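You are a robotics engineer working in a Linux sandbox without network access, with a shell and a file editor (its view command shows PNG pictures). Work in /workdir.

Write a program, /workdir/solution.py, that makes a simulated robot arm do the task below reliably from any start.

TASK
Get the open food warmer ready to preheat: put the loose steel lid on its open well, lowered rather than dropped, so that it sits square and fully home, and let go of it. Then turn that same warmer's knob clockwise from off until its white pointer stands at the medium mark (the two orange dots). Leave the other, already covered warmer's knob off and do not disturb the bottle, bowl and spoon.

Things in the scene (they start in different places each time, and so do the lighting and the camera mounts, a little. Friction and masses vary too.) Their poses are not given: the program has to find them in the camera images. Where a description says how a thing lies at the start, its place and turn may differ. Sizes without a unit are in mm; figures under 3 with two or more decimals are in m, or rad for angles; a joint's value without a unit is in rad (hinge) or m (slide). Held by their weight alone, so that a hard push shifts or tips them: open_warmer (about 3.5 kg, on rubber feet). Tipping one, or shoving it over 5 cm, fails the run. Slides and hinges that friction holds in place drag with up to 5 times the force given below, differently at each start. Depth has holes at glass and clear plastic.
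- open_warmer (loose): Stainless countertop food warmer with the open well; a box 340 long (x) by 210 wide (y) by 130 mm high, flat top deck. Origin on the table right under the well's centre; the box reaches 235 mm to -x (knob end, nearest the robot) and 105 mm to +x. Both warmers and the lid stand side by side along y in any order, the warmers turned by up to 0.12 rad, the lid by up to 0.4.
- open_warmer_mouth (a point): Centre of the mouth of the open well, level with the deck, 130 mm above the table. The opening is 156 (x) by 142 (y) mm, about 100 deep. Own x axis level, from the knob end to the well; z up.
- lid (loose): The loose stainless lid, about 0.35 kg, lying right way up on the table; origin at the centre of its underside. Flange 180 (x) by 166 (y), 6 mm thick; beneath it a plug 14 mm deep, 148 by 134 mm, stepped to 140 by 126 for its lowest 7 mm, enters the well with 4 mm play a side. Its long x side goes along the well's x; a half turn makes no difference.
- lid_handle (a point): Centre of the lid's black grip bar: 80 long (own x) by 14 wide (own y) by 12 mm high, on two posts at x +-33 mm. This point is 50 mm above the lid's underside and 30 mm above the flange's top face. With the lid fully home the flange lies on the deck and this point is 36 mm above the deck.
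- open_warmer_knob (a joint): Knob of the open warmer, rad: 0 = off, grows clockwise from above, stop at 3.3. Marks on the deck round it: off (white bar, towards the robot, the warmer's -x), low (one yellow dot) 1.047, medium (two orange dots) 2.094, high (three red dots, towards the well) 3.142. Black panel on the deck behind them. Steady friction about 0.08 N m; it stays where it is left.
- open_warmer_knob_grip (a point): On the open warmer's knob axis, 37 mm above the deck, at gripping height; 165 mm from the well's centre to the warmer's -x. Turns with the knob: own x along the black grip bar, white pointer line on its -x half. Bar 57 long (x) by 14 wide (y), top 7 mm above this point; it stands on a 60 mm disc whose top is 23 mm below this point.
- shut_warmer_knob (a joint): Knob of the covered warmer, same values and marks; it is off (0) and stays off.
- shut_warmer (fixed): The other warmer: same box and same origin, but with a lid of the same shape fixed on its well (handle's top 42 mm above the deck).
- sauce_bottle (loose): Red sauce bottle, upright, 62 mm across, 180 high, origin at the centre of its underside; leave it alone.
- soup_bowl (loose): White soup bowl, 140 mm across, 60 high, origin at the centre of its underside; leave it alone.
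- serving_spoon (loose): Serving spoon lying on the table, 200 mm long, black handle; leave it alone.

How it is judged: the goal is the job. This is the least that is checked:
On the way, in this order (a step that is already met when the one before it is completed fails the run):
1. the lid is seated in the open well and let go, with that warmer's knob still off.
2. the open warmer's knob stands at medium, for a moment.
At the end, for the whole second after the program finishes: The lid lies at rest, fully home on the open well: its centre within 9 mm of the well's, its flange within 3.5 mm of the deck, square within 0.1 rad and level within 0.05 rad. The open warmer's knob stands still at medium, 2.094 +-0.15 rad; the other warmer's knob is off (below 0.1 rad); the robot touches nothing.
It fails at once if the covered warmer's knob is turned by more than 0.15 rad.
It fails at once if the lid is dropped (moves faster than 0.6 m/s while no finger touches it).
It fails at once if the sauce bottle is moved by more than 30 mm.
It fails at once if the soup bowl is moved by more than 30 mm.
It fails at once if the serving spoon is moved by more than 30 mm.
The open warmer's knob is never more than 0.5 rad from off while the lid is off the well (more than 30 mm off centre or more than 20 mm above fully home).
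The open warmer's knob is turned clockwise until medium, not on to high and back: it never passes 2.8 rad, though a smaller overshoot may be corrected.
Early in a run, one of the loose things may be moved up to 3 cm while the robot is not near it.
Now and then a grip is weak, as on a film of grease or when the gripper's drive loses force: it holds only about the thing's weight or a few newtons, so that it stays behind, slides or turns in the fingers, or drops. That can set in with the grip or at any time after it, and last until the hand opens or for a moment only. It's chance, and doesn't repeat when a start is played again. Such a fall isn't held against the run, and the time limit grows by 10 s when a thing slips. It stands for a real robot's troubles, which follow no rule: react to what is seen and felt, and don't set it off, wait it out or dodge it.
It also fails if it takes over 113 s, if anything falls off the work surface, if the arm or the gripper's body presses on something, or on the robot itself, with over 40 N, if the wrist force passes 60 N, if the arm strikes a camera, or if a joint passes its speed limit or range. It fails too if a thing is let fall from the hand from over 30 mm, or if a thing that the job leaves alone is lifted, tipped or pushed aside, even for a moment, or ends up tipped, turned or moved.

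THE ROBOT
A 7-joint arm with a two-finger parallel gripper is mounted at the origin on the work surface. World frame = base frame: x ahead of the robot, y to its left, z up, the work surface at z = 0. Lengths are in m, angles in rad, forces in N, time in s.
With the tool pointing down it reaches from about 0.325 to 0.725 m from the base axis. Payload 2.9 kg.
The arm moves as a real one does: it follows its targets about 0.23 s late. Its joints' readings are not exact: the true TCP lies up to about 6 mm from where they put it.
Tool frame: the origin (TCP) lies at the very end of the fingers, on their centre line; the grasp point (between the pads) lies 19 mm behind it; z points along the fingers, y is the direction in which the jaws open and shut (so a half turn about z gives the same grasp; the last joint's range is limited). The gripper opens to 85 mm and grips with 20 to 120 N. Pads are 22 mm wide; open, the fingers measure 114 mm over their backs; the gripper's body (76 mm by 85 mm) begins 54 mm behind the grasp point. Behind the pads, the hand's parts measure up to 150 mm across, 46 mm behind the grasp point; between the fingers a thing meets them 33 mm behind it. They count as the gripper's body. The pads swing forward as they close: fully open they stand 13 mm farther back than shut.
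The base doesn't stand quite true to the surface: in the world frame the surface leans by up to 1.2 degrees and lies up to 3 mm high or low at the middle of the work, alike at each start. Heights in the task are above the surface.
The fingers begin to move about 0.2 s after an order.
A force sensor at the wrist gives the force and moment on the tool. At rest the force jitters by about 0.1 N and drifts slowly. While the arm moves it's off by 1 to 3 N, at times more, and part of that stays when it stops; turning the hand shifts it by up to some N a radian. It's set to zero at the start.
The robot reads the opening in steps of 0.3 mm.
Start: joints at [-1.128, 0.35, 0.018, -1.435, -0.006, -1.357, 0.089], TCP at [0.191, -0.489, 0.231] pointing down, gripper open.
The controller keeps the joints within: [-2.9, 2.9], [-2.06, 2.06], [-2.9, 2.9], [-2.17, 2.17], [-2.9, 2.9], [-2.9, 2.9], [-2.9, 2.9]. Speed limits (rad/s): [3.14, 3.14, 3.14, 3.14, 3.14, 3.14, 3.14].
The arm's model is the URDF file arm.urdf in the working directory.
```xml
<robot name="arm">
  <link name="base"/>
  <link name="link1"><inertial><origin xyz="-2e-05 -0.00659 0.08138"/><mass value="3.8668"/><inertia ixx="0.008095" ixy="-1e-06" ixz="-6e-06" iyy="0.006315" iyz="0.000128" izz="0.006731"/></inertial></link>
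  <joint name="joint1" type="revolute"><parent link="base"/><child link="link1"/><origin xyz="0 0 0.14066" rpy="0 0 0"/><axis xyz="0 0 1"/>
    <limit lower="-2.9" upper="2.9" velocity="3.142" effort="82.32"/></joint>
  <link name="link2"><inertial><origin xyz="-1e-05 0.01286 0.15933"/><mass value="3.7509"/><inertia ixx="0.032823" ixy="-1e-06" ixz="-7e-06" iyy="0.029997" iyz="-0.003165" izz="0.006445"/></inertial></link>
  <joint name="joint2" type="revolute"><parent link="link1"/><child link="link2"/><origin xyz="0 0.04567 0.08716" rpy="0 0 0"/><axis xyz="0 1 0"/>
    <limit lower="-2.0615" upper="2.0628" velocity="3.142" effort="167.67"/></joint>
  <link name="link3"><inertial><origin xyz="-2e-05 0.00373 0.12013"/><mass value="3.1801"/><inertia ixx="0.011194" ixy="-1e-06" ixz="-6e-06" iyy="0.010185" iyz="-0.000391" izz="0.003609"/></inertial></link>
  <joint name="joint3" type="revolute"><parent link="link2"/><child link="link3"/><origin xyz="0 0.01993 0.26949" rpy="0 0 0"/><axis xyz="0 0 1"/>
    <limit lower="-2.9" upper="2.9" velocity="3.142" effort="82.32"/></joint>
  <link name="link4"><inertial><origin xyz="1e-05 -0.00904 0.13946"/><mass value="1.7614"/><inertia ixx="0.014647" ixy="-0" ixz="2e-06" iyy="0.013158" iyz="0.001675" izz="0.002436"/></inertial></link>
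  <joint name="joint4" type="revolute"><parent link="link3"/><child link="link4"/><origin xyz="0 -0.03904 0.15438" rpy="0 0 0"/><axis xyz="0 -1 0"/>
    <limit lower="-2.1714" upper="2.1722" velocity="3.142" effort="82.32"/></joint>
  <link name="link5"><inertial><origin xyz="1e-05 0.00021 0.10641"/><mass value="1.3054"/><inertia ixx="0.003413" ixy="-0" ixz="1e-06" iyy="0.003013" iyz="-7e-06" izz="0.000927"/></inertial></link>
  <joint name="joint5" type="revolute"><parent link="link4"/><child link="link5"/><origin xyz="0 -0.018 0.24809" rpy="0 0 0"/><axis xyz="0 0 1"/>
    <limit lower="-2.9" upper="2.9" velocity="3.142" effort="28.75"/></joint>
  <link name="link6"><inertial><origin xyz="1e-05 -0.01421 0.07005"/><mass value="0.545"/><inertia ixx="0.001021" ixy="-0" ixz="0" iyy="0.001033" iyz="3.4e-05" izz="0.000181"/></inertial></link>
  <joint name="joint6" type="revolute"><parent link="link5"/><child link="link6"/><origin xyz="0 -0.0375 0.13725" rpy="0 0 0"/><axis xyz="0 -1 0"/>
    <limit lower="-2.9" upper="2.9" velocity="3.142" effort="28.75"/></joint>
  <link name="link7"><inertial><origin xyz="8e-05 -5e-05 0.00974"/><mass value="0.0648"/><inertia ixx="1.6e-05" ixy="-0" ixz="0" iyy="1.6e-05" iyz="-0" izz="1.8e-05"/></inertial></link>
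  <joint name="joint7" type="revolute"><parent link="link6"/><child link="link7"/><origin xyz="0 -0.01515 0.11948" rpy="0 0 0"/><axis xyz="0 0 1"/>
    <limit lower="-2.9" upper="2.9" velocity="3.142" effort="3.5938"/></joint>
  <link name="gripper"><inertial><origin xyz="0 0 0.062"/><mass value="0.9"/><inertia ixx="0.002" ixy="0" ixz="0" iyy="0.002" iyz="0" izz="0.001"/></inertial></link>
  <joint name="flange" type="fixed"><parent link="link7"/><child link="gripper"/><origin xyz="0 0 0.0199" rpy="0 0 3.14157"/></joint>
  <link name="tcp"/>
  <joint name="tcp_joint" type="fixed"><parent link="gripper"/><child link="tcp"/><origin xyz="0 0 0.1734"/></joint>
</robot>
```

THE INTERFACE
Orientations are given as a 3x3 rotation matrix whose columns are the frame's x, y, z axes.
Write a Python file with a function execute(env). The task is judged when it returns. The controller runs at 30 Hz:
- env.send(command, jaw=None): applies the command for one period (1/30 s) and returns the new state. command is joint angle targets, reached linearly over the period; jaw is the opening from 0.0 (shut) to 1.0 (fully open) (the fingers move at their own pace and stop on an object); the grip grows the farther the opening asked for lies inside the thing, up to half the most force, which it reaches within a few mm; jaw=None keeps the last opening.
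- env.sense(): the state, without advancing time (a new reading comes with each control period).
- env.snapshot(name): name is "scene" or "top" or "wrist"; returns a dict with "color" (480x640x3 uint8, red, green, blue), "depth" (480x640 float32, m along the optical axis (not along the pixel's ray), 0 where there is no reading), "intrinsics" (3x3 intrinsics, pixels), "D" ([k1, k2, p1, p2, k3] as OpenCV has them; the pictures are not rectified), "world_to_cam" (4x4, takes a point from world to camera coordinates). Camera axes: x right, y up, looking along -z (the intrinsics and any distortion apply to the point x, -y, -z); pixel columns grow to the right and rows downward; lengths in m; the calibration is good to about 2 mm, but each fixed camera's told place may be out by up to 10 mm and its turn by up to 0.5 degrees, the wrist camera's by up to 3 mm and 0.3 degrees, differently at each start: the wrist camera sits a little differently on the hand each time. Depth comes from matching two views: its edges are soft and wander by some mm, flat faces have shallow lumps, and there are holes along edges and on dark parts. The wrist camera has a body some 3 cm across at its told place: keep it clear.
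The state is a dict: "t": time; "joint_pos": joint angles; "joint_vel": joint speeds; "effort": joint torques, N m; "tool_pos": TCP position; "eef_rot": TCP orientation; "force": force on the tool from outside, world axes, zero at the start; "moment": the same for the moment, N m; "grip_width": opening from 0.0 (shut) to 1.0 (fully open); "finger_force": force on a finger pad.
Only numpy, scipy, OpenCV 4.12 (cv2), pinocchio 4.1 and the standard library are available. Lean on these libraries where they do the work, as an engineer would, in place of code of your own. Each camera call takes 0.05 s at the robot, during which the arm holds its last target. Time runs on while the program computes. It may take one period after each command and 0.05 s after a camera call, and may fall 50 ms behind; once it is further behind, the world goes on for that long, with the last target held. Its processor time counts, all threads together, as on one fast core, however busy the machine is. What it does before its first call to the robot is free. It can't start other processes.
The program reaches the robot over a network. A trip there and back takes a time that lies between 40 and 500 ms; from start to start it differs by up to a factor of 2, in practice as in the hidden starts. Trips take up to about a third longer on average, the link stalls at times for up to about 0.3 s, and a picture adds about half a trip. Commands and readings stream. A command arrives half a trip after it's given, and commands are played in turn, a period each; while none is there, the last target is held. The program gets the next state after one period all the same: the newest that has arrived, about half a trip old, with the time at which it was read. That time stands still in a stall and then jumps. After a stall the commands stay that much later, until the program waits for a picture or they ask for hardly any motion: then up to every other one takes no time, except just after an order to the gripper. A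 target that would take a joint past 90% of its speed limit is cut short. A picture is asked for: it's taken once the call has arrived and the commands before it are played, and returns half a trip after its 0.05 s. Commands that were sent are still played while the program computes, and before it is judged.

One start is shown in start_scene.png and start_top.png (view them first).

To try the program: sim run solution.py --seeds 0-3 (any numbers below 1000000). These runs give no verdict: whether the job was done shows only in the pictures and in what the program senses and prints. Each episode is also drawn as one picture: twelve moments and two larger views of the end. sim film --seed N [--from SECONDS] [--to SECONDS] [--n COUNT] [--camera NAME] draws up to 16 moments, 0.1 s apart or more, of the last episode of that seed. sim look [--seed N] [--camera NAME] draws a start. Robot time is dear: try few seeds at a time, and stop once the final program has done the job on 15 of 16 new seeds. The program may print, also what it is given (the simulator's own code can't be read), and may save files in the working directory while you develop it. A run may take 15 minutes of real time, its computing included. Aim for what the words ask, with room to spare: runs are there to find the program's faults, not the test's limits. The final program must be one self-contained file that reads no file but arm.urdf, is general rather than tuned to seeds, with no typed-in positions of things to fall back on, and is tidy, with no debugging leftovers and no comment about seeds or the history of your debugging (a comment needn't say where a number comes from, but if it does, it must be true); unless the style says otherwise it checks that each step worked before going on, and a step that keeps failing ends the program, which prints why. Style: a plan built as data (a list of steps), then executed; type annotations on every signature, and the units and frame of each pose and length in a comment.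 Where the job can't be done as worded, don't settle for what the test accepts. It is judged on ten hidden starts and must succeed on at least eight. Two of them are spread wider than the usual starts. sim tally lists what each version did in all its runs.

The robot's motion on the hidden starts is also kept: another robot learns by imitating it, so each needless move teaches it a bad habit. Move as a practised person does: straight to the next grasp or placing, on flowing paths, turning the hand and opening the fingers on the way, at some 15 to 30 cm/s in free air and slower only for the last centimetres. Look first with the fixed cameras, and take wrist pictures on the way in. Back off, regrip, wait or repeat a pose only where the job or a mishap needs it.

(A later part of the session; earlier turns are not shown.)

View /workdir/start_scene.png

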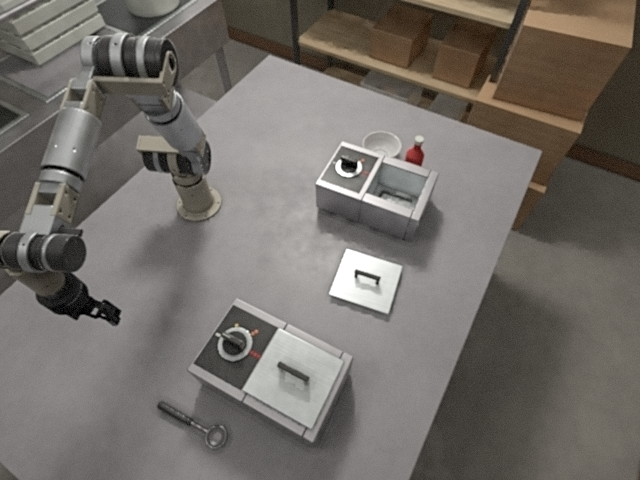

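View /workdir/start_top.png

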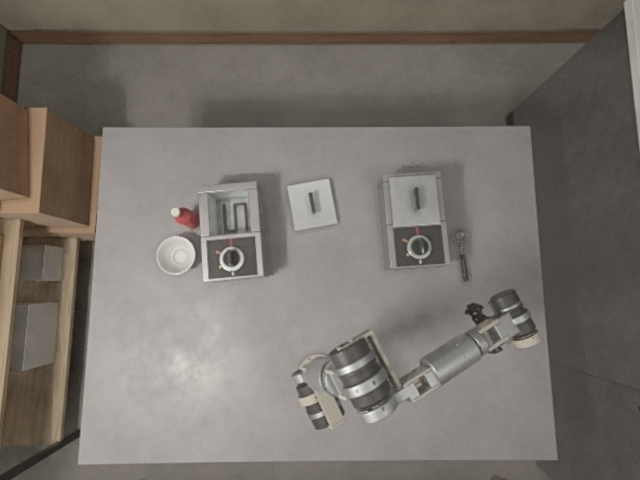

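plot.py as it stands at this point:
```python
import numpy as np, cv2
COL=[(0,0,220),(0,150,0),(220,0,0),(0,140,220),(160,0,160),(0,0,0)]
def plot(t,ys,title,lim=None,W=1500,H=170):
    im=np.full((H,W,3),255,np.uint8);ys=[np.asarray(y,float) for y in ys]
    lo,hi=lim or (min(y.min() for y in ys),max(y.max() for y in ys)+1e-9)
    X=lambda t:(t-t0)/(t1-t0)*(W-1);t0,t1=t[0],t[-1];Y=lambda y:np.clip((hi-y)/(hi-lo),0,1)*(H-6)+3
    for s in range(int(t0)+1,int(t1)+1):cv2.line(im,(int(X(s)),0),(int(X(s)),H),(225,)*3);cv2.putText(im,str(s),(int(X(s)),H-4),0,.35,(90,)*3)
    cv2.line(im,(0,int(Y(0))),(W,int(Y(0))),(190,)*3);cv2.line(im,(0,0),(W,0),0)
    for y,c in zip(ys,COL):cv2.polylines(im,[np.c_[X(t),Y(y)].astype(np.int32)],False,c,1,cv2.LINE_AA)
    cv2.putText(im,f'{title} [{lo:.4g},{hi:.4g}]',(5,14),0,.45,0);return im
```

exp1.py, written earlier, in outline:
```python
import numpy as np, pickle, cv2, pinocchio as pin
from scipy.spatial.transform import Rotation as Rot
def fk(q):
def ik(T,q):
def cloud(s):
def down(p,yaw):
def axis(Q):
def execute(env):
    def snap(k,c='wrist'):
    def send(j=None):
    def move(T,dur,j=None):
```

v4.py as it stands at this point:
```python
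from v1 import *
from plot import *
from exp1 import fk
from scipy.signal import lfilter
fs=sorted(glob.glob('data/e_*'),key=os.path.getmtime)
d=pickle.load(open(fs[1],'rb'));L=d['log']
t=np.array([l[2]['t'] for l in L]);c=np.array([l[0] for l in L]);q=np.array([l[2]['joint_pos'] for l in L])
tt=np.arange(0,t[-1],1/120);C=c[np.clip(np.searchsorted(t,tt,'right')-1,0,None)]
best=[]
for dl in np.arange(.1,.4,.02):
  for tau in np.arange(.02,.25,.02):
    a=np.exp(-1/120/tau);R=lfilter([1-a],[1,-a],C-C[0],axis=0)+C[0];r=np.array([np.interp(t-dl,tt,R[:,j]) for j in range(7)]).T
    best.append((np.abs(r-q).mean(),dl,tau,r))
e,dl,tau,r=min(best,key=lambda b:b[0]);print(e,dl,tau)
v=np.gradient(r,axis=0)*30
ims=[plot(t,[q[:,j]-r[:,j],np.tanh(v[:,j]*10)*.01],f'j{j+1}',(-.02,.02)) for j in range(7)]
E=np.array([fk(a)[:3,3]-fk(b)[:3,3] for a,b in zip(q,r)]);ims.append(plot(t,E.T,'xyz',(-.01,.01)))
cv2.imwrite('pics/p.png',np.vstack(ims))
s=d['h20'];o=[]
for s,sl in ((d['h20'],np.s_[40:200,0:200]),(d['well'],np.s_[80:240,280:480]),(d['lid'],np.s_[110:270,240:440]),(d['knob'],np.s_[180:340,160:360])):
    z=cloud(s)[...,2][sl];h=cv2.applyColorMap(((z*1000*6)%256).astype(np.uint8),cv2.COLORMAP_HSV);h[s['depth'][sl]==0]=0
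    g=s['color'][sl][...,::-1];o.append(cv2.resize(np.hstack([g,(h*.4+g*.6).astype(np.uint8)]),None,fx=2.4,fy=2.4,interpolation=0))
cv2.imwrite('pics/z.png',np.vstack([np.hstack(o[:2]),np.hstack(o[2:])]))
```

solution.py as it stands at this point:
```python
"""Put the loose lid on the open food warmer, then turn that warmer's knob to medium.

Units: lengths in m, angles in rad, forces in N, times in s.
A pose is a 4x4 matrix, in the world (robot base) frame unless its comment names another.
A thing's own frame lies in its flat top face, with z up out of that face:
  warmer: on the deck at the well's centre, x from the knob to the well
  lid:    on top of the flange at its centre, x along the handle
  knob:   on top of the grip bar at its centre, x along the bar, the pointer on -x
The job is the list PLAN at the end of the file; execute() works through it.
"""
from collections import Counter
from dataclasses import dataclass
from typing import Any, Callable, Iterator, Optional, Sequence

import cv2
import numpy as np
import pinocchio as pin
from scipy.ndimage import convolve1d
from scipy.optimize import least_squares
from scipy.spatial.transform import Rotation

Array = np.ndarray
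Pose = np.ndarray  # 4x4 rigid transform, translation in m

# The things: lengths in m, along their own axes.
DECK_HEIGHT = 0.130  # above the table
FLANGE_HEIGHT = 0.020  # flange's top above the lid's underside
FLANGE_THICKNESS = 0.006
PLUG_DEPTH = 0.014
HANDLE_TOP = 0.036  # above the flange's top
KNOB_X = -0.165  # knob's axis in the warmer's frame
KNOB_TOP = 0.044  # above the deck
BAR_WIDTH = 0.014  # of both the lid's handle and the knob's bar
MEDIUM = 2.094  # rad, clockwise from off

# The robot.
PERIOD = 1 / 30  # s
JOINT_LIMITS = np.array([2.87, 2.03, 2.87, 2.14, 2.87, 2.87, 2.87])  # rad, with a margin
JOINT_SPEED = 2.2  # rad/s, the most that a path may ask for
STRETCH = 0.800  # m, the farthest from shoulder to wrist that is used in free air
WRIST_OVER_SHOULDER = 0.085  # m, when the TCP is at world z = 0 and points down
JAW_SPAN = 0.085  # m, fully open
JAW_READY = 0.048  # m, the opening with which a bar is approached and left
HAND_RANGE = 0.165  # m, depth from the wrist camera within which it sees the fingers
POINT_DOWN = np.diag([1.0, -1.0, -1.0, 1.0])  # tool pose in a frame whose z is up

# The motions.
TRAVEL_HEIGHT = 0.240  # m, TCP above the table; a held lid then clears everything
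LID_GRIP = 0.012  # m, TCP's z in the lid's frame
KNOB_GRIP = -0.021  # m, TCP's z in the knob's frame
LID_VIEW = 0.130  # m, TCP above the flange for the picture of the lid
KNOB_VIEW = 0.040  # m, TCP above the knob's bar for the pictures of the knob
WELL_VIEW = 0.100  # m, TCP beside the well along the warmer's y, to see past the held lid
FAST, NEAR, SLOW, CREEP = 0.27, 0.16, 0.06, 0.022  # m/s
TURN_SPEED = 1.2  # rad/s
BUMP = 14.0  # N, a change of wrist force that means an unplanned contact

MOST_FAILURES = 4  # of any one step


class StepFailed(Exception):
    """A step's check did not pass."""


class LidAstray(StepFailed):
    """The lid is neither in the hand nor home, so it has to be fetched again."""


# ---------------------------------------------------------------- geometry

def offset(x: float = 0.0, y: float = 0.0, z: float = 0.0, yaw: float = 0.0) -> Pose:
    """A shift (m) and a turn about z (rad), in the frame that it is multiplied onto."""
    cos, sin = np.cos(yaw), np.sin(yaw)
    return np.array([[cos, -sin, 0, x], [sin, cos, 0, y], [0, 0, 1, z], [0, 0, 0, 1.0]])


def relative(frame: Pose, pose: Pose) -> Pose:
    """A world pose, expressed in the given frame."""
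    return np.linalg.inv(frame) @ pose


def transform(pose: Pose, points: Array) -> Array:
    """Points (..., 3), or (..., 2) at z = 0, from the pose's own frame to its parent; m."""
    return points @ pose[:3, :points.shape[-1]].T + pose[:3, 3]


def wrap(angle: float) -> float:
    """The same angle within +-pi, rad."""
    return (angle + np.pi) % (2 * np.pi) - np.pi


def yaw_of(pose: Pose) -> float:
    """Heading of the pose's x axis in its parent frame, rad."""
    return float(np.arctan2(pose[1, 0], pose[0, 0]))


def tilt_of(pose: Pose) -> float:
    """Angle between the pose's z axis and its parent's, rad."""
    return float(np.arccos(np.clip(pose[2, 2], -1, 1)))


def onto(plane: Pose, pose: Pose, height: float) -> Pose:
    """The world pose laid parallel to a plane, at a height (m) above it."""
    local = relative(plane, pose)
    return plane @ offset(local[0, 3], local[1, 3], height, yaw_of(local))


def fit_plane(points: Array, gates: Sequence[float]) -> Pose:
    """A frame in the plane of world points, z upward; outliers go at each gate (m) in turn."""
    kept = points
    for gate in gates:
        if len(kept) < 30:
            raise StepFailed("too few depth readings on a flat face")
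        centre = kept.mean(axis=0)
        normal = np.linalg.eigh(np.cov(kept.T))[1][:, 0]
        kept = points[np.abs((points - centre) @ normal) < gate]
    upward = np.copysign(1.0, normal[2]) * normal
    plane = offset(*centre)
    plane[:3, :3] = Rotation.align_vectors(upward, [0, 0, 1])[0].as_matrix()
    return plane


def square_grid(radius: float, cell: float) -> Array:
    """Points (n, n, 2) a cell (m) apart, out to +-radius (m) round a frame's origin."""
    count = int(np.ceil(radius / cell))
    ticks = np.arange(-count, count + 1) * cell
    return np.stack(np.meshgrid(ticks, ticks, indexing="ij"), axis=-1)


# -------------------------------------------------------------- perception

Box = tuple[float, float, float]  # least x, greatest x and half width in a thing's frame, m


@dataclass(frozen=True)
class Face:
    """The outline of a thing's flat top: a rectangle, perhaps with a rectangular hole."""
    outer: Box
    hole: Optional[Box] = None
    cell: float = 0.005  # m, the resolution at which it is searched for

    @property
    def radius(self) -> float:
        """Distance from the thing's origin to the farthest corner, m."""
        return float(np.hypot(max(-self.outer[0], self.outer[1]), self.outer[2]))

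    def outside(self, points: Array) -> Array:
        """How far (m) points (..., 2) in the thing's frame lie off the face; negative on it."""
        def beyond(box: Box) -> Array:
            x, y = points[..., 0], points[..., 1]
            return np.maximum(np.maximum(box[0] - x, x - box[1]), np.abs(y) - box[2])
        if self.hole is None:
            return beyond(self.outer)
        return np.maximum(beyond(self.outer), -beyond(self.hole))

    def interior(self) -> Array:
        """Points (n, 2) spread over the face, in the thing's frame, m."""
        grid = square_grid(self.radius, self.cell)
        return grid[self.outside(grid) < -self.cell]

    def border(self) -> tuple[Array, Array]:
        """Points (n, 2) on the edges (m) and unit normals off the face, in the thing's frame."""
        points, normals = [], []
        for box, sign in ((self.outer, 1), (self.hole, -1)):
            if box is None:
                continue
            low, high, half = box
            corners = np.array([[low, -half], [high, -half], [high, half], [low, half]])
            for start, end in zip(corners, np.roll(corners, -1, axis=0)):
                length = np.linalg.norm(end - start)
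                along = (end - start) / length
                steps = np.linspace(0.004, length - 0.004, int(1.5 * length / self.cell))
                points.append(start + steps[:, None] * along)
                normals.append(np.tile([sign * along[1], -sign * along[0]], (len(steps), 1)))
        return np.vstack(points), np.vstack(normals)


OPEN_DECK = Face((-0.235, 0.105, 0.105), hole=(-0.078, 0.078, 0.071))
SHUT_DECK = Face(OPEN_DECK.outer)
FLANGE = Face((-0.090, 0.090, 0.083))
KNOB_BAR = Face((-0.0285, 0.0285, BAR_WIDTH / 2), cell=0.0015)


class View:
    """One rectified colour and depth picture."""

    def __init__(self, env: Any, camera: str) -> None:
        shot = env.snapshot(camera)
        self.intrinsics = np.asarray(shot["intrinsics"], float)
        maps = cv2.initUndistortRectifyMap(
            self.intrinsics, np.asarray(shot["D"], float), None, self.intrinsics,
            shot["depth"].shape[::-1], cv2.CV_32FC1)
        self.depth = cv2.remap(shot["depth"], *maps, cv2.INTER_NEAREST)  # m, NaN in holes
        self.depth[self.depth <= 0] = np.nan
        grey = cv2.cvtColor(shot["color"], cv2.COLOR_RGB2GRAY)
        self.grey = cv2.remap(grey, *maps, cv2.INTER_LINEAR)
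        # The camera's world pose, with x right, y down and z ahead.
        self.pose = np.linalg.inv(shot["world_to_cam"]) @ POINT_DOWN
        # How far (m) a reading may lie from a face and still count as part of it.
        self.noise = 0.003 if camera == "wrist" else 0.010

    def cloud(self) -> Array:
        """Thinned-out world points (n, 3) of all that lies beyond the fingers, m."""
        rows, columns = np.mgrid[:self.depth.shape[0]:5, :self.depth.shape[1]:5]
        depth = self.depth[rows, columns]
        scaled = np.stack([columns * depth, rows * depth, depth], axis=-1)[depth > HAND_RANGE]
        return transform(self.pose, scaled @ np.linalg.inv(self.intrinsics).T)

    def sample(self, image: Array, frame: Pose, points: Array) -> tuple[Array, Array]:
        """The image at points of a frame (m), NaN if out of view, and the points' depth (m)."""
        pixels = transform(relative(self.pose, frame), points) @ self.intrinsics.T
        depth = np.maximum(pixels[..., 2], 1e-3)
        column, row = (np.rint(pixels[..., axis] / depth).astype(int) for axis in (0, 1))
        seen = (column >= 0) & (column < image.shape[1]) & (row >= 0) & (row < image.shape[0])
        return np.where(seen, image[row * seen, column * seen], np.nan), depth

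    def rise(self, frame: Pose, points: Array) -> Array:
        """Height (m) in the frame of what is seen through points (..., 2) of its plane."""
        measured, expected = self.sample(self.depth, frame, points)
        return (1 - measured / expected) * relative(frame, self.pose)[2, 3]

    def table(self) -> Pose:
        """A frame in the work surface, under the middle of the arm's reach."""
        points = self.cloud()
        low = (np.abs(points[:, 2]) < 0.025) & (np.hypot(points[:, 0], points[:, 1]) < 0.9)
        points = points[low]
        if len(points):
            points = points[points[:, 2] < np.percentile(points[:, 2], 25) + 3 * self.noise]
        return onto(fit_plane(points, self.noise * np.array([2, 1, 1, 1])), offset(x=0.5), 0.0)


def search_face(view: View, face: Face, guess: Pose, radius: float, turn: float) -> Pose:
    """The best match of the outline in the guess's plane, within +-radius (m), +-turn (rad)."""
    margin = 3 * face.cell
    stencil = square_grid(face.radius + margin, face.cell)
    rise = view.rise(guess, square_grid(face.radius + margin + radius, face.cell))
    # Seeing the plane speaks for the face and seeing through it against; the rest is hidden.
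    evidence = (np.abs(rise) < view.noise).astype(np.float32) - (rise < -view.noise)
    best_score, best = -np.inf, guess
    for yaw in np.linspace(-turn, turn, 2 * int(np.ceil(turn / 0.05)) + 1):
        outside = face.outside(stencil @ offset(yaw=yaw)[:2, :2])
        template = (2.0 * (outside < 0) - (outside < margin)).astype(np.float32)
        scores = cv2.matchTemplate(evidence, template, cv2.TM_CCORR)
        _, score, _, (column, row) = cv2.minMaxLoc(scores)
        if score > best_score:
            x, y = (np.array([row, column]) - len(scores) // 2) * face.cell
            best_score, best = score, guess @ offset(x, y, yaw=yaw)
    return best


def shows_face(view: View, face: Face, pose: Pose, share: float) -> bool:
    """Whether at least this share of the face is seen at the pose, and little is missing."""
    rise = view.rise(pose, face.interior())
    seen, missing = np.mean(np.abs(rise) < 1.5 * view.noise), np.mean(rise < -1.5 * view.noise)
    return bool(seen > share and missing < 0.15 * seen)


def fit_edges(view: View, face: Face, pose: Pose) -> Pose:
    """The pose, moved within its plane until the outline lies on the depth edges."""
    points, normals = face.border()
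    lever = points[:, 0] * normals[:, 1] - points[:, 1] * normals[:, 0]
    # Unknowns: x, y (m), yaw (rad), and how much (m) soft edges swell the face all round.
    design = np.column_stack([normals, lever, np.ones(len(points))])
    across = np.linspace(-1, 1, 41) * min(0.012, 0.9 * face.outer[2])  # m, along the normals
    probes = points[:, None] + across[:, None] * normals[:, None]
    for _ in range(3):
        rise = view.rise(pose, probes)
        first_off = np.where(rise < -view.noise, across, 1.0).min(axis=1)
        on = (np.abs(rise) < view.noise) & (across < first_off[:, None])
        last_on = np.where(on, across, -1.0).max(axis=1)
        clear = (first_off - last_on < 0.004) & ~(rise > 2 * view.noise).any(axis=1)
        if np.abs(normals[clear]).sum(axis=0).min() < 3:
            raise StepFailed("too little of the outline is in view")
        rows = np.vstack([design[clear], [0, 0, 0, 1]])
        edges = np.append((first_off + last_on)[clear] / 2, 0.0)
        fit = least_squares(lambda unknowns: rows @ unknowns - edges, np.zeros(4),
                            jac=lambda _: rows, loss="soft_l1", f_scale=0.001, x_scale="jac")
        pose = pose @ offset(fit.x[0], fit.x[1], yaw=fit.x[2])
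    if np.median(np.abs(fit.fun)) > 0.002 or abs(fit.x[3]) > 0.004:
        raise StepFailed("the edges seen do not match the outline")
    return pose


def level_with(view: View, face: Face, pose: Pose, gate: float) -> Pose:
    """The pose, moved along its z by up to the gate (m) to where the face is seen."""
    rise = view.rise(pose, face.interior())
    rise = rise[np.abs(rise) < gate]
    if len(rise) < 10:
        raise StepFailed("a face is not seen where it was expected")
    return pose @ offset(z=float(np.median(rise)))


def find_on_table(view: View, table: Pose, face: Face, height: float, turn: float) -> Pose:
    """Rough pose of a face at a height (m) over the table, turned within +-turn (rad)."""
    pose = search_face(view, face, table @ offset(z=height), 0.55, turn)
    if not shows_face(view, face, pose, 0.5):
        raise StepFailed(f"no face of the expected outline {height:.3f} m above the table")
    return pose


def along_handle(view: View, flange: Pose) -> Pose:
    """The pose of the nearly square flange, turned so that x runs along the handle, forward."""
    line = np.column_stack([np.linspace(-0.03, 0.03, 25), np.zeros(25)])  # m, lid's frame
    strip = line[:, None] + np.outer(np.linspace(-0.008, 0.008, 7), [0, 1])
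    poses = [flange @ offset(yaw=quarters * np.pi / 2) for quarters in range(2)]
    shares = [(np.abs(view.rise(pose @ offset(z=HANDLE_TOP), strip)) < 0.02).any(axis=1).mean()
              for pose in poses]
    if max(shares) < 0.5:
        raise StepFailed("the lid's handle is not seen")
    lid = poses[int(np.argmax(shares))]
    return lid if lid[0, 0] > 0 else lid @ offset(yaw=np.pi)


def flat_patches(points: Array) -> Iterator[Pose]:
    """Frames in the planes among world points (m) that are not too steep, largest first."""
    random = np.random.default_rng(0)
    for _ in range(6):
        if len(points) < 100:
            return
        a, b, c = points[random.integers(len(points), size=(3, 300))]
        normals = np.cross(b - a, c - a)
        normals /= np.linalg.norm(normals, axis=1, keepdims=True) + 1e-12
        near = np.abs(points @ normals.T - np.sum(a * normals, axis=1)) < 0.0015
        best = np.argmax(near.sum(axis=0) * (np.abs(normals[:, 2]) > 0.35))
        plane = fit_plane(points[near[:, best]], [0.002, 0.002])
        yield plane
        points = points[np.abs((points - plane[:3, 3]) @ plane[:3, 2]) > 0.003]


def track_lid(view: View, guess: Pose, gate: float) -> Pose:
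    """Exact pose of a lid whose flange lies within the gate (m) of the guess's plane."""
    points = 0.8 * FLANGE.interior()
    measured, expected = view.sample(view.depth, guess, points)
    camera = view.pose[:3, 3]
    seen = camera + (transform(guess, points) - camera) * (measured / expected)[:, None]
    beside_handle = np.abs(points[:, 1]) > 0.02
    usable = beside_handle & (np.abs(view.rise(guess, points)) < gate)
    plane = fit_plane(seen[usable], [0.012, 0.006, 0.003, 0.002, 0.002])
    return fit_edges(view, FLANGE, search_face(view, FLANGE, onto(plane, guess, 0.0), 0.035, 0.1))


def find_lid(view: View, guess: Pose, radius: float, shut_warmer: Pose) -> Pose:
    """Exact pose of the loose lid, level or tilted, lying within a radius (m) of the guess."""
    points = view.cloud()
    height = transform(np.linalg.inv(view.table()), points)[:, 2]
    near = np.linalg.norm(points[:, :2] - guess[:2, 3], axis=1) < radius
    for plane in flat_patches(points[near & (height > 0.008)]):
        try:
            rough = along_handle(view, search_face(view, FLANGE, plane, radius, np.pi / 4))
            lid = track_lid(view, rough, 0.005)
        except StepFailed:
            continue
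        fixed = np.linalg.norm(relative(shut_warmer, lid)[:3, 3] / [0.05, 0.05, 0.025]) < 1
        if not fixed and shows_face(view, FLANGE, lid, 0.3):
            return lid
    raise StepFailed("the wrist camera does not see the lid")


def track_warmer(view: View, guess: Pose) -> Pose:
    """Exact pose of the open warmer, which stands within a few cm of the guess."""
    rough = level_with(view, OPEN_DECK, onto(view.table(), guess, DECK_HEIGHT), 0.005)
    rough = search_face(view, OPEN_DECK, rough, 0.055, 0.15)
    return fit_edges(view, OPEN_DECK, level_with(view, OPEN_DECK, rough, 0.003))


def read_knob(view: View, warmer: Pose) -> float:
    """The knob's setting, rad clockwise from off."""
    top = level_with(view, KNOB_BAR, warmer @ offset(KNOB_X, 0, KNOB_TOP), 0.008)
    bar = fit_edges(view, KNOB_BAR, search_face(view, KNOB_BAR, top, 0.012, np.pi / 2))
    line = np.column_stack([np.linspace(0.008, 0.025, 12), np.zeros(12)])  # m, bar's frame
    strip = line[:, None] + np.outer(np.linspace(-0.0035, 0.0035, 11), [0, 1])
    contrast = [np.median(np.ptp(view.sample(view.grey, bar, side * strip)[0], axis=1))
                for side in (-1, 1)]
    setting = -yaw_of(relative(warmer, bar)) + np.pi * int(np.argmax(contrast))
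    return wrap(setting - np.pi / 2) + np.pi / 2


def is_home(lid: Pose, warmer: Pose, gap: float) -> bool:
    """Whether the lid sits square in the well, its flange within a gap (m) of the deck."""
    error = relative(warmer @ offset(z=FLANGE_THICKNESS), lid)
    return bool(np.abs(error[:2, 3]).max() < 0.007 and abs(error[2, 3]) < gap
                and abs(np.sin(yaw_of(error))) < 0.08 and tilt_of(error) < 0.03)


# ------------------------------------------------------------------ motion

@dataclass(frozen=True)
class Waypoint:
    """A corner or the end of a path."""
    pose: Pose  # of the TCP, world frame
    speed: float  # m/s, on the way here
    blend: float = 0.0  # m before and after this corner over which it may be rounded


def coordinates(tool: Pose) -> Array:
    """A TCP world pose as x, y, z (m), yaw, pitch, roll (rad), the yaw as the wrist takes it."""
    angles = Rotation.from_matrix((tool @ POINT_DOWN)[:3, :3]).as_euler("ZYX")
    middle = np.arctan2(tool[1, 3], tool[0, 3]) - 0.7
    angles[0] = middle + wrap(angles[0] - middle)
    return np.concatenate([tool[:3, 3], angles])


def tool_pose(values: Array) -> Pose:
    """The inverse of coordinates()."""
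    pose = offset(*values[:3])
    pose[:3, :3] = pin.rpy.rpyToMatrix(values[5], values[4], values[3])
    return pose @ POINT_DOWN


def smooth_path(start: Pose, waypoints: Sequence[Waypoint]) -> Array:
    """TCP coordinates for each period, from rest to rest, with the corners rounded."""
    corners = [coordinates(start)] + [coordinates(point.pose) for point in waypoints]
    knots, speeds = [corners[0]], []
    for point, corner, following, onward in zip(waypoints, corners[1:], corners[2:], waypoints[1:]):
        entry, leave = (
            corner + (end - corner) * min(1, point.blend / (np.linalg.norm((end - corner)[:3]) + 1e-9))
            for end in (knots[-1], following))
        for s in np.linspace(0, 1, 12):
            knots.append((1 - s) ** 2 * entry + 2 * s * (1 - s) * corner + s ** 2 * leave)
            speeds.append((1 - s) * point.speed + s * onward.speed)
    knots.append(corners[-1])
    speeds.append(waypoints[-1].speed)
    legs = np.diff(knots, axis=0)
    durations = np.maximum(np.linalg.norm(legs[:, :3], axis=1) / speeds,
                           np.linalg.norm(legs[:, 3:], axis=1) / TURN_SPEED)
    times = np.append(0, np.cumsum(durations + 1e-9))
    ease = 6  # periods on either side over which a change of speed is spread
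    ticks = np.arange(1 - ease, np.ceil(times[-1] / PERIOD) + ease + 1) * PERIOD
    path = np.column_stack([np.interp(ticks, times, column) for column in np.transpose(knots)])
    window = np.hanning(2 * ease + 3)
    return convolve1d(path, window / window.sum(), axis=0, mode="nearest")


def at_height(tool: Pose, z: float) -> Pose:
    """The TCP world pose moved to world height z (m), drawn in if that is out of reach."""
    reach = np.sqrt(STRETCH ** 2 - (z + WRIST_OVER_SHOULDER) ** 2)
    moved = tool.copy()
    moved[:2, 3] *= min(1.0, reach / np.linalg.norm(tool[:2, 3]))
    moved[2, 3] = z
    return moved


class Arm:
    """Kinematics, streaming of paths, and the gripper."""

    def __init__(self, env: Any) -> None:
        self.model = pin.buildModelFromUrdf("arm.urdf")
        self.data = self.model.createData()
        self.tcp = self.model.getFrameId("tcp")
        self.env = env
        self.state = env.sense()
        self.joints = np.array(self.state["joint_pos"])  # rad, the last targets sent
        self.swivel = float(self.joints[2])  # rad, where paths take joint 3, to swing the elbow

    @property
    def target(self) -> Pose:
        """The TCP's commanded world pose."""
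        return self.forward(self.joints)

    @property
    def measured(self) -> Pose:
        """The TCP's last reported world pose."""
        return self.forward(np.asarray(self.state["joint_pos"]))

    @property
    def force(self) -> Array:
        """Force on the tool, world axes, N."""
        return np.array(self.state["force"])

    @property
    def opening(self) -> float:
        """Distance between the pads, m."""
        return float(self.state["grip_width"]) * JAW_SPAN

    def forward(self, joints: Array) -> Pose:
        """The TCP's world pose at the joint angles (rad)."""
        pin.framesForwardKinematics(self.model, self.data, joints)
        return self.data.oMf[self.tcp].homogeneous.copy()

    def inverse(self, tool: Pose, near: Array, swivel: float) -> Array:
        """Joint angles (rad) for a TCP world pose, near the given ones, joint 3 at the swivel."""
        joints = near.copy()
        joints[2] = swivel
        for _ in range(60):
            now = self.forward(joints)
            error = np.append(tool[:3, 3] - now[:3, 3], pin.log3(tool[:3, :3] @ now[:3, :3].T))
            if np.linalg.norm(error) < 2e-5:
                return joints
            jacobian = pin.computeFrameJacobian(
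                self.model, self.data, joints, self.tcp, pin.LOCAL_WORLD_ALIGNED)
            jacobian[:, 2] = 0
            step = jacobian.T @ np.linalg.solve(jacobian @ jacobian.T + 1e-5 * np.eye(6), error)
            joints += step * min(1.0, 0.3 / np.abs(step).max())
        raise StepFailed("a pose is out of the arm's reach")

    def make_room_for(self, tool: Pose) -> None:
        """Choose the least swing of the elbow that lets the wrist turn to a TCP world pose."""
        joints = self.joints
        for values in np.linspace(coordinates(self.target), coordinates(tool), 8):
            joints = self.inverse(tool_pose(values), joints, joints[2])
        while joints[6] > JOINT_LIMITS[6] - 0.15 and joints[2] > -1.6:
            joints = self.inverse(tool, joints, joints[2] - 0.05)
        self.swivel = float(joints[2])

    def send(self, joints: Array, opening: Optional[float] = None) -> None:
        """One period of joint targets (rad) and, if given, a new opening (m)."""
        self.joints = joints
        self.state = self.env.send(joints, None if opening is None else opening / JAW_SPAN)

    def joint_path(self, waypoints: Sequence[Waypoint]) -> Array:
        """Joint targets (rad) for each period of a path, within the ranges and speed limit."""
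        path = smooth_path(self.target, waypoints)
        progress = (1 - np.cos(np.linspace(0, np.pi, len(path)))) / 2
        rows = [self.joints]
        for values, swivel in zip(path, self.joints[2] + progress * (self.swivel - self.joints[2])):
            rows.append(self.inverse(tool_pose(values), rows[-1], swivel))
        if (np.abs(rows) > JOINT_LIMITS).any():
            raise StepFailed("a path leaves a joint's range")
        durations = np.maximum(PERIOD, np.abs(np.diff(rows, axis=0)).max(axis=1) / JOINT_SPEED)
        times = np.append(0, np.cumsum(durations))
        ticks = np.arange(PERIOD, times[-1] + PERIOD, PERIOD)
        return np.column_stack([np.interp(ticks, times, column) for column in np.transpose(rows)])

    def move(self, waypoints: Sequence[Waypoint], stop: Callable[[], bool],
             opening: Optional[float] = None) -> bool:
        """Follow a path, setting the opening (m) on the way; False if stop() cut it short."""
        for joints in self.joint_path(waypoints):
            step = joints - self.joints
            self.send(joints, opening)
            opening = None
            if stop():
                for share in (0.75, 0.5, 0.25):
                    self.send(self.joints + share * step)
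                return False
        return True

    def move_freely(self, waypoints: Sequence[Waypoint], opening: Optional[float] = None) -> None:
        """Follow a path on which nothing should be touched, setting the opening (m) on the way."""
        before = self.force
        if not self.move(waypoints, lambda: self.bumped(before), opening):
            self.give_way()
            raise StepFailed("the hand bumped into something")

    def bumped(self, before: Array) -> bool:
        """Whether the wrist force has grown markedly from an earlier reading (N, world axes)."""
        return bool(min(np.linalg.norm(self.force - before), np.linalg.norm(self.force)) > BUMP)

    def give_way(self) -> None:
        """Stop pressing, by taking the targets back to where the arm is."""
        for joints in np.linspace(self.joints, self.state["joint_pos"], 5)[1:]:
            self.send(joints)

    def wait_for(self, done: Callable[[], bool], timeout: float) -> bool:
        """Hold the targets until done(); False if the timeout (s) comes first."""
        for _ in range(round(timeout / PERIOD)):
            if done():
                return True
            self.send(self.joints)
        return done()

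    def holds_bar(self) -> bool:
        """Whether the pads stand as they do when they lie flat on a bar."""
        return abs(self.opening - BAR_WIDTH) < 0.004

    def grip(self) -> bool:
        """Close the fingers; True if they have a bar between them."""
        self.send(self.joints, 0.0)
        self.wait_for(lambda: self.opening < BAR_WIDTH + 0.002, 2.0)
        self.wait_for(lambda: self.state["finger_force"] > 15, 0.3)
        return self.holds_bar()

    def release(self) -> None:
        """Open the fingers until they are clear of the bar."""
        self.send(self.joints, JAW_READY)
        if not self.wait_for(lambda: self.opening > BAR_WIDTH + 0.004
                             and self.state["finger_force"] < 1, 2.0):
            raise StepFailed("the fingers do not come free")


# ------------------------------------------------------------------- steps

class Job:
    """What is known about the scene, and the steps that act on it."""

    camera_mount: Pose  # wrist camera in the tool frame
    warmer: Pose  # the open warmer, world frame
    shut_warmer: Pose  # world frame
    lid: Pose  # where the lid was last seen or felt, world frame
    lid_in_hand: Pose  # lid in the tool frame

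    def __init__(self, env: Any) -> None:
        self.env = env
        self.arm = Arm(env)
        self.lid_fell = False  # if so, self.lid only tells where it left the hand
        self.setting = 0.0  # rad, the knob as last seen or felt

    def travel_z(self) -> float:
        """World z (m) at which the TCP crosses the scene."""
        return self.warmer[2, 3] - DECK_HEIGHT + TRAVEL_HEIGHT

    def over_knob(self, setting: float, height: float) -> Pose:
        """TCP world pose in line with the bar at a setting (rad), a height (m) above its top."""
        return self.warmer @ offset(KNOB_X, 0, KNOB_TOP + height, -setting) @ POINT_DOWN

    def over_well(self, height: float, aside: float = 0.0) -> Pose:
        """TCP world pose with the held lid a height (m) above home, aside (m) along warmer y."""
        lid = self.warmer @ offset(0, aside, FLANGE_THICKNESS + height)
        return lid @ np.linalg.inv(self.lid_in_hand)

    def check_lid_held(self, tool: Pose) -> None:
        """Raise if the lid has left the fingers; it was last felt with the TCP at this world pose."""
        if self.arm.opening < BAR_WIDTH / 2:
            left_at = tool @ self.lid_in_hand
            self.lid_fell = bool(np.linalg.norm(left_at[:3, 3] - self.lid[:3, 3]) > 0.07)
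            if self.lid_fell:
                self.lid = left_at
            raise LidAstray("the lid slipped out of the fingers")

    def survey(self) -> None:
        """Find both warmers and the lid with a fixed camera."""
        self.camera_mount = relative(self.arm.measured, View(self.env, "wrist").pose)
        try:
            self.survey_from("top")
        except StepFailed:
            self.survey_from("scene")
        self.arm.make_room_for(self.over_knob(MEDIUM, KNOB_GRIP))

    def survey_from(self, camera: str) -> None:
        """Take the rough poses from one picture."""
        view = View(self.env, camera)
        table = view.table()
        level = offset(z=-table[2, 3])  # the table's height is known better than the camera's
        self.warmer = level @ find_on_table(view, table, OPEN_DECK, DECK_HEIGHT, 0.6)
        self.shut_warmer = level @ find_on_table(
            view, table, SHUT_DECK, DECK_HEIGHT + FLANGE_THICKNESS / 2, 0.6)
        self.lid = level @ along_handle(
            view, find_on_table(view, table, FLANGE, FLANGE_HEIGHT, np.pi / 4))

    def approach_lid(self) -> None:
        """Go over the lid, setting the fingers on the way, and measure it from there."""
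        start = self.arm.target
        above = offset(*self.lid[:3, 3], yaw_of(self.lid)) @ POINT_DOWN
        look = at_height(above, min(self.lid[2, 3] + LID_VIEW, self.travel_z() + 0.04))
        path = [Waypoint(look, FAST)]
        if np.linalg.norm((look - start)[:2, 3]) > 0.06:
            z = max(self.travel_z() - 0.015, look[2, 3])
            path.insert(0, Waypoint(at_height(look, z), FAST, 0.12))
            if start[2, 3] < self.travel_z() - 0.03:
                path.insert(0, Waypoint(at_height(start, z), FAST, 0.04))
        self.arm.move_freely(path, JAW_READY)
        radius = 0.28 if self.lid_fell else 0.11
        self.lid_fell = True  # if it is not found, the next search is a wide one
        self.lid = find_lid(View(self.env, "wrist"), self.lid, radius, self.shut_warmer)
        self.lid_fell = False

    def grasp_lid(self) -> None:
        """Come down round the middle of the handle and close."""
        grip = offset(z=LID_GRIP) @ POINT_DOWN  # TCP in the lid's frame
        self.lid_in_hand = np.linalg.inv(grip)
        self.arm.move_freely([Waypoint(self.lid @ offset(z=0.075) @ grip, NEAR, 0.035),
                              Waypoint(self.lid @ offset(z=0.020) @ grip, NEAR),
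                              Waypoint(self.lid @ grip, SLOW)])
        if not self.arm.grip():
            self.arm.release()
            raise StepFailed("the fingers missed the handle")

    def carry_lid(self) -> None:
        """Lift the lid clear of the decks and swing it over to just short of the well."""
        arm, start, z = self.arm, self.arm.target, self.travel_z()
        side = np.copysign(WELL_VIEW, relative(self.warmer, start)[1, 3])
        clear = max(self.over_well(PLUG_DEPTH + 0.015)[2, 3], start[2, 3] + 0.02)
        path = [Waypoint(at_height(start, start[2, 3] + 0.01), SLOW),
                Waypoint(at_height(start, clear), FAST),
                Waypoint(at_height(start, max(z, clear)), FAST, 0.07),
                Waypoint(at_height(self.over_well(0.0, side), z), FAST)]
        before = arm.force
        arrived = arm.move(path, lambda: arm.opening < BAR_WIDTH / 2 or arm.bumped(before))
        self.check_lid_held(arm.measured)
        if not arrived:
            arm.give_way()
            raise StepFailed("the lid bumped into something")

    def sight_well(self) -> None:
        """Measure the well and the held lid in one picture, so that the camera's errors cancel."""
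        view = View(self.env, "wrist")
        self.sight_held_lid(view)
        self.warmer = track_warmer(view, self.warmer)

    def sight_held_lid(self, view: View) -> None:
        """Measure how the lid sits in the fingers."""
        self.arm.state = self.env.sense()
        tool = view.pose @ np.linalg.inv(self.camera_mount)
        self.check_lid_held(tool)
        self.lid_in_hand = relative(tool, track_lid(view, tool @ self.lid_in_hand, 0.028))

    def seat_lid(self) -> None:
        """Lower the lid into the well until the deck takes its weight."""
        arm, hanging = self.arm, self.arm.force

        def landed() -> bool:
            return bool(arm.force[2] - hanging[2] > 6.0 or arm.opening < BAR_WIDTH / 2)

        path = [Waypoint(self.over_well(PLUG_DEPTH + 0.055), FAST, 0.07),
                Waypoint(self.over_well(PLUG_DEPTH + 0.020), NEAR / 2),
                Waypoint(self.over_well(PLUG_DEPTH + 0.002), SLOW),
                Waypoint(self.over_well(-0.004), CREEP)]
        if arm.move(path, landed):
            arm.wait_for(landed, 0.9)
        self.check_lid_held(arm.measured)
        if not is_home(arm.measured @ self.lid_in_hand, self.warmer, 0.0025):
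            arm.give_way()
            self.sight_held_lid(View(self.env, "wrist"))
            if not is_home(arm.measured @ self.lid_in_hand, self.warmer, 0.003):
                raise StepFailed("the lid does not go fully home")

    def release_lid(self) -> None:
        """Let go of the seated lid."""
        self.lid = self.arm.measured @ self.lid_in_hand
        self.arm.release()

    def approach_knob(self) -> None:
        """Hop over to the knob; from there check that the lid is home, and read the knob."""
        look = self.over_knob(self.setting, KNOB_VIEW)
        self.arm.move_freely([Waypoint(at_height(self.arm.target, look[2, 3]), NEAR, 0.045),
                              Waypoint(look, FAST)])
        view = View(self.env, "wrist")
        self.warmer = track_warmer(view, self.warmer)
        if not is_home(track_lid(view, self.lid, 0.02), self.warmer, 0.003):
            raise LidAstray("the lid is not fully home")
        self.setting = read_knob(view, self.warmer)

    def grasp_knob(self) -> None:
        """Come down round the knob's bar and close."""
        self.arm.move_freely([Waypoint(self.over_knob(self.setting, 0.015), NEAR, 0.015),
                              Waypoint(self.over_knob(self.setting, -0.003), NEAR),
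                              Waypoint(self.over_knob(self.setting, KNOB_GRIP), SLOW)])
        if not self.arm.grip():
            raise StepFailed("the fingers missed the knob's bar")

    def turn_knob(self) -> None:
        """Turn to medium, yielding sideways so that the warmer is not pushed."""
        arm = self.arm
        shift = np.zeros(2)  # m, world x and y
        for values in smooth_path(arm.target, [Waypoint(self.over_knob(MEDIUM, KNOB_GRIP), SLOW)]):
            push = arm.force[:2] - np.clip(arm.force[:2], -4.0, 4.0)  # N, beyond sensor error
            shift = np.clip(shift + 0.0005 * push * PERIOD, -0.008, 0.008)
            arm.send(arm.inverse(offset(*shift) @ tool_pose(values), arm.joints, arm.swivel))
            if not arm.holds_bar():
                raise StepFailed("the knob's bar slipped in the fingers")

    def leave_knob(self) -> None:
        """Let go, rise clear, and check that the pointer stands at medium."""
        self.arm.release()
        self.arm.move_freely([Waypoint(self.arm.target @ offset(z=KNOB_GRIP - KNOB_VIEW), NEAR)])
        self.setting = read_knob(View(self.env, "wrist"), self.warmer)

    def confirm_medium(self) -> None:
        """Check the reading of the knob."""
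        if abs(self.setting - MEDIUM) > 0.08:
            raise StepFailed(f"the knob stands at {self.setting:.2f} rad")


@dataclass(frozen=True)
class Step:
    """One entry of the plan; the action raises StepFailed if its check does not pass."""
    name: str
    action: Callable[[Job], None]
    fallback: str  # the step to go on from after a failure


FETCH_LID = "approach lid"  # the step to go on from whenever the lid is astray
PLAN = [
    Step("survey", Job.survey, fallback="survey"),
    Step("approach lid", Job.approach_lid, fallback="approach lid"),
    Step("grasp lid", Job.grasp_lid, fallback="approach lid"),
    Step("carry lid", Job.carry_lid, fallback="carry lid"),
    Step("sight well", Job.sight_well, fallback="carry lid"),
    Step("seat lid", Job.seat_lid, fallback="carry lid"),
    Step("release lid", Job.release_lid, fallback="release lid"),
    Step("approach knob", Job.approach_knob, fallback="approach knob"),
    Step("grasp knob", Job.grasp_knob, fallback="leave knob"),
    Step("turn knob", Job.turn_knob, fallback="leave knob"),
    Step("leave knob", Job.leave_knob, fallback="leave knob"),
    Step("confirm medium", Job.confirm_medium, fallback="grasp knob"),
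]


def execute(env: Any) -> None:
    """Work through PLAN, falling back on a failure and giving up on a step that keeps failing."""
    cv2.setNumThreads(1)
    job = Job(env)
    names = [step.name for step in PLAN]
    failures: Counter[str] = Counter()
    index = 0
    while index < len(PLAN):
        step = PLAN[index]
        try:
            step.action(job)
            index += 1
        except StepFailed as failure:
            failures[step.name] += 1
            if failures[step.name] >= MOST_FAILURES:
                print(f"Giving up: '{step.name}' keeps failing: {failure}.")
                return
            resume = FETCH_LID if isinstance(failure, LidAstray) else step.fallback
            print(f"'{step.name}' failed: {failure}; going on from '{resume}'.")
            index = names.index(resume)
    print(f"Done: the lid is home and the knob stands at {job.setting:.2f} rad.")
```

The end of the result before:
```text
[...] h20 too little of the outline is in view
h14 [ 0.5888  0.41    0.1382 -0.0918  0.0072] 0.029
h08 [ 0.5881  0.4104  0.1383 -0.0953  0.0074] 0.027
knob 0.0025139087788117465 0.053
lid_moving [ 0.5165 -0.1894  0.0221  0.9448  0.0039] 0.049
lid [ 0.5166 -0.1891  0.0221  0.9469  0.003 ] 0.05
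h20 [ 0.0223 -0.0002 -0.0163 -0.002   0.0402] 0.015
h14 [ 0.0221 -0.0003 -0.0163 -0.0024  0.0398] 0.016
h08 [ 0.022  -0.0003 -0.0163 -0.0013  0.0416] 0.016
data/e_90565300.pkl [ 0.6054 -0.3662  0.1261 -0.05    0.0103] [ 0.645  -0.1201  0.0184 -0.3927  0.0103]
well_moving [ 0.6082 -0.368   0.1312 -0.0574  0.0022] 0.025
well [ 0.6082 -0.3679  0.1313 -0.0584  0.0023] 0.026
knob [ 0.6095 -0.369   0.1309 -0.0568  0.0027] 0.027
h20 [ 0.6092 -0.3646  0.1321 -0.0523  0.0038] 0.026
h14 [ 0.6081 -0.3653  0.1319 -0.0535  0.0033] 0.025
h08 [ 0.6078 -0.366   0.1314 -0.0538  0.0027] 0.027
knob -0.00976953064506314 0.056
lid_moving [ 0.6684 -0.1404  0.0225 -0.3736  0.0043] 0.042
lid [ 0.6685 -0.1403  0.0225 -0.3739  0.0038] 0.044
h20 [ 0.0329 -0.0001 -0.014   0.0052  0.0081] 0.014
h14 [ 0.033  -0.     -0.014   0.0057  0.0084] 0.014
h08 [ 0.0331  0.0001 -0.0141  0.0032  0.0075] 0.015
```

```bash
cd /workdir; sed -i 's#np.pi / 4))#np.pi / 2))#' solution.py; grep -n "np.pi / [24]" solution.py
cat > tail.py <<'E'

# ---- development wrapper
import pickle as _p
_execute=execute
HOOK={}
def execute(env):
    np.set_printoptions(precision=4,suppress=True,linewidth=200)
    rec={'log':[],'shots':[],'steps':[]}
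    class W:
        def sense(s):return env.sense()
        def send(s,q,j=None):
            r=env.send(q,j);rec['log'].append((q.copy(),j,r));return r
        def snapshot(s,n):
            r=env.snapshot(n);rec['shots'].append((rec['cur'],n,r));return r
    def f(p):return np.r_[p[:3,3],yaw_of(p),tilt_of(p)]
    global is_home
    if not hasattr(is_home,'o'):
        o=is_home
        def is_home(l,w,g):
            print('      home?',f(relative(w@offset(z=.006),l)));return o(l,w,g)
        is_home.o=o
    def wrapstep(st):
        def act(job):
            rec['cur']=st.name;n=len(rec['log']);rec['job']=job
            try:
                if st.name in HOOK: HOOK[st.name](job,st.action)
                else: st.action(job)
            finally:
                L=[l[2] for l in rec['log'][n:]] or [env.sense()]
                x={'survey':('warmer','lid'),'approach lid':('lid',),'sight well':('warmer','lid_in_hand'),'approach knob':('warmer',)}.get(st.name,())
                print(f"{env.sense()['t']:5.1f} {st.name:14s} F={max(np.linalg.norm(s['force']) for s in L):4.1f} w={job.arm.opening*1e3:4.1f} ff={L[-1]['finger_force']:.0f} k={job.setting:.3f}",*[f(getattr(job,a)) for a in x if hasattr(job,a)])
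                rec['steps'].append((st.name,env.sense()['t'],{k:v for k,v in vars(job).items() if k not in('env','arm')}))
        return Step(st.name,act,st.fallback)
    old=PLAN[:];PLAN[:]=[wrapstep(s) for s in old]
    try:_execute(W())
    finally:
        PLAN[:]=old;rec.pop('job',None);k=int(rec['shots'][1][2]['color'].sum());print('id',k)
        _p.dump(rec,open(f'/workdir/data/r_{k}.pkl','wb'))
E
cat > show.py <<'E'
import sys,pickle,glob,os
from plot import *
from exp1 import fk
r=pickle.load(open(f'data/r_{sys.argv[1]}.pkl','rb'));L=r['log'];t=np.array([l[2]['t'] for l in L]);g=lambda k:np.array([l[2][k] for l in L])
P=g('tool_pos');C=np.array([fk(l[0])[:3,3] for l in L])
ims=[plot(t,[P[:,2],C[:,2]],'z'),plot(t,[np.linalg.norm(np.gradient(C,axis=0),axis=1)*30],'cmd speed'),plot(t,g('force').T,'F'),plot(t,g('moment').T,'M'),plot(t,[g('grip_width')*85,g('finger_force')],'grip'),plot(t,g('joint_pos').T[[0,2,4,6]],'q1357')]
S=[cv2.resize(s[2]['color'][...,::-1],(375,281)) for s in r['shots'][2:]][:8];S+=[S[0]*0]*(-len(S)%4)
cv2.imwrite('pics/p.png',np.vstack(ims+[np.hstack(S[i:i+4]) for i in range(0,len(S),4)]))
E
cat solution.py tail.py > dev.py; sim run dev.py --seeds 0-2
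```

```text
305:    poses = [flange @ offset(yaw=quarters * np.pi / 2) for quarters in range(2)]
349:            rough = along_handle(view, search_face(view, FLANGE, plane, radius, np.pi / 2))
369:    bar = fit_edges(view, KNOB_BAR, search_face(view, KNOB_BAR, top, 0.012, np.pi / 2))
375:    return wrap(setting - np.pi / 2) + np.pi / 2
637:            view, find_on_table(view, table, FLANGE, FLANGE_HEIGHT, np.pi / 2))
seed 0: ran (21.55 s, 0.12 s of it while the program computed)
  peaks (forces smoothed over 0.04 s; joint_speed as a share of its limit): {'wrist_N': 21.1, 'joint_speed': 0.39}
  printed:
      0.7 survey         F= 0.1 w=85.0 ff=0 k=0.000 [ 0.5106 -0.3815  0.1258 -0.1     0.0116] [0.6051 0.1547 0.0212 0.9817 0.0116]
      4.5 approach lid   F= 4.3 w=47.9 ff=0 k=0.000 [0.6111 0.1646 0.0266 0.9775 0.0079]
      6.6 grasp lid      F= 5.0 w=12.8 ff=60 k=0.000
      9.4 carry lid      F= 6.8 w=12.8 ff=60 k=0.000
      9.9 sight well     F= 4.2 w=12.8 ff=60 k=0.000 [ 0.5031 -0.3877  0.1322 -0.1153  0.0082] [ 0.0008  0.0006  0.0122 -0.0011  3.1406]
          home? [ 0.0001  0.0001 -0.0002  0.0003  0.0005]
     12.3 seat lid       F= 5.9 w=12.8 ff=61 k=0.000
     12.8 release lid    F=14.5 w=22.3 ff=0 k=0.000
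          home? [-0.0017  0.0028 -0.0009 -0.0042  0.0022]
     14.6 approach knob  F= 3.5 w=47.9 ff=0 k=0.004 [ 0.5025 -0.3895  0.1322 -0.1137  0.0077]
     16.3 grasp knob     F= 7.3 w=12.8 ff=47 k=0.004
     18.5 turn knob      F=22.2 w=12.5 ff=65 k=0.004
     20.1 leave knob     F=20.2 w=47.9 ff=0 k=2.059
     20.1 confirm medium F= 2.1 w=47.9 ff=0 k=2.059
    Done: the lid is home and the knob stands at 2.06 rad.
    id 104255503
seed 1: ran (20.57 s, 0.12 s of it while the program computed)
  peaks (forces smoothed over 0.04 s; joint_speed as a share of its limit): {'wrist_N': 10.86, 'joint_speed': 0.39}
  printed:
      0.7 survey         F= 0.2 w=85.0 ff=0 k=0.000 [0.6006 0.0129 0.1297 0.1001 0.0178] [0.6101 0.3047 0.0246 0.0492 0.0178]
      4.9 approach lid   F= 3.5 w=47.9 ff=0 k=0.000 [0.6104 0.271  0.0279 0.034  0.0095]
      6.9 grasp lid      F= 3.3 w=12.8 ff=51 k=0.000
      8.8 carry lid      F= 7.5 w=12.8 ff=60 k=0.000
      9.1 sight well     F= 5.0 w=12.8 ff=60 k=0.000 [0.6079 0.     0.1358 0.1063 0.0081] [-0.     -0.0023  0.0126 -0.0046  3.1397]
          home? [-0.0001 -0.0004 -0.0008 -0.0003  0.0008]
     11.6 seat lid       F= 6.0 w=12.8 ff=61 k=0.000
     12.0 release lid    F=10.9 w=18.6 ff=0 k=0.000
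          home? [-0.0008  0.0027 -0.0009 -0.004   0.0008]
     13.8 approach knob  F= 5.0 w=47.9 ff=0 k=-0.000 [ 0.6076 -0.0023  0.1354  0.1107  0.0077]
     15.4 grasp knob     F= 8.5 w=12.5 ff=63 k=-0.000
     17.6 turn knob      F=13.7 w=12.5 ff=62 k=-0.000
     19.2 leave knob     F= 5.4 w=47.9 ff=0 k=2.064
     19.2 confirm medium F= 1.4 w=47.9 ff=0 k=2.064
    Done: the lid is home and the knob stands at 2.06 rad.
    id 113498782
seed 2: ran (24.28 s, 0.12 s of it while the program computed)
  peaks (forces smoothed over 0.04 s; joint_speed as a share of its limit): {'wrist_N': 21.34, 'joint_speed': 0.4}
  printed:
      0.7 survey         F= 0.1 w=85.0 ff=0 k=0.000 [ 0.5849  0.3885  0.1343 -0.1     0.0109] [ 0.53   -0.1803  0.0181  0.9326  0.0109]
      3.4 approach lid   F= 3.0 w=47.9 ff=0 k=0.000 [ 0.5166 -0.1887  0.0221  0.9467  0.0057]
      5.5 grasp lid      F= 5.1 w=12.8 ff=60 k=0.000
      8.4 carry lid      F= 6.8 w=12.8 ff=60 k=0.000
      8.8 sight well     F= 3.9 w=12.8 ff=60 k=0.000 [ 0.588   0.4096  0.1387 -0.0984  0.0082] [ 0.0006 -0.0001  0.0124 -0.0003  3.14  ]
          home? [0.0002 0.0011 0.0058 0.0014 0.0043]
          home? [-0.0003  0.0004  0.0047 -0.0035  0.0506]
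     11.5 seat lid       F=16.4 w=12.8 ff=63 k=0.000
    'seat lid' failed: the lid does not go fully home; going on from 'carry lid'.
     12.6 carry lid      F=16.6 w=12.8 ff=60 k=0.000
     12.9 sight well     F= 4.6 w=12.8 ff=60 k=0.000 [ 0.5875  0.4156  0.1396 -0.1023  0.0089] [ 0.0006  0.      0.0125 -0.0005  3.1392]
          home? [ 0.0003 -0.0003 -0.0004 -0.0001  0.0015]
     15.2 seat lid       F= 5.6 w=12.8 ff=61 k=0.000
     15.7 release lid    F=13.6 w=21.1 ff=0 k=0.000
          home? [-0.0029  0.0012 -0.0007 -0.0073  0.0016]
     17.4 approach knob  F= 2.5 w=47.9 ff=0 k=-0.009 [ 0.5888  0.4135  0.1398 -0.0997  0.0101]
     19.2 grasp knob     F= 1.8 w=12.5 ff=62 k=-0.009
     21.3 turn knob      F=13.3 w=12.5 ff=63 k=-0.009
     22.9 leave knob     F=11.5 w=47.9 ff=0 k=2.059
     22.9 confirm medium F= 1.1 w=47.9 ff=0 k=2.059
    Done: the lid is home and the knob stands at 2.06 rad.
    id 87181736
seed 0 drawn, picture: /workdir/pics/film_12_0.png
seed 1 drawn, picture: /workdir/pics/film_12_1.png
seed 2 drawn, picture: /workdir/pics/film_12_2.png
3 run
```

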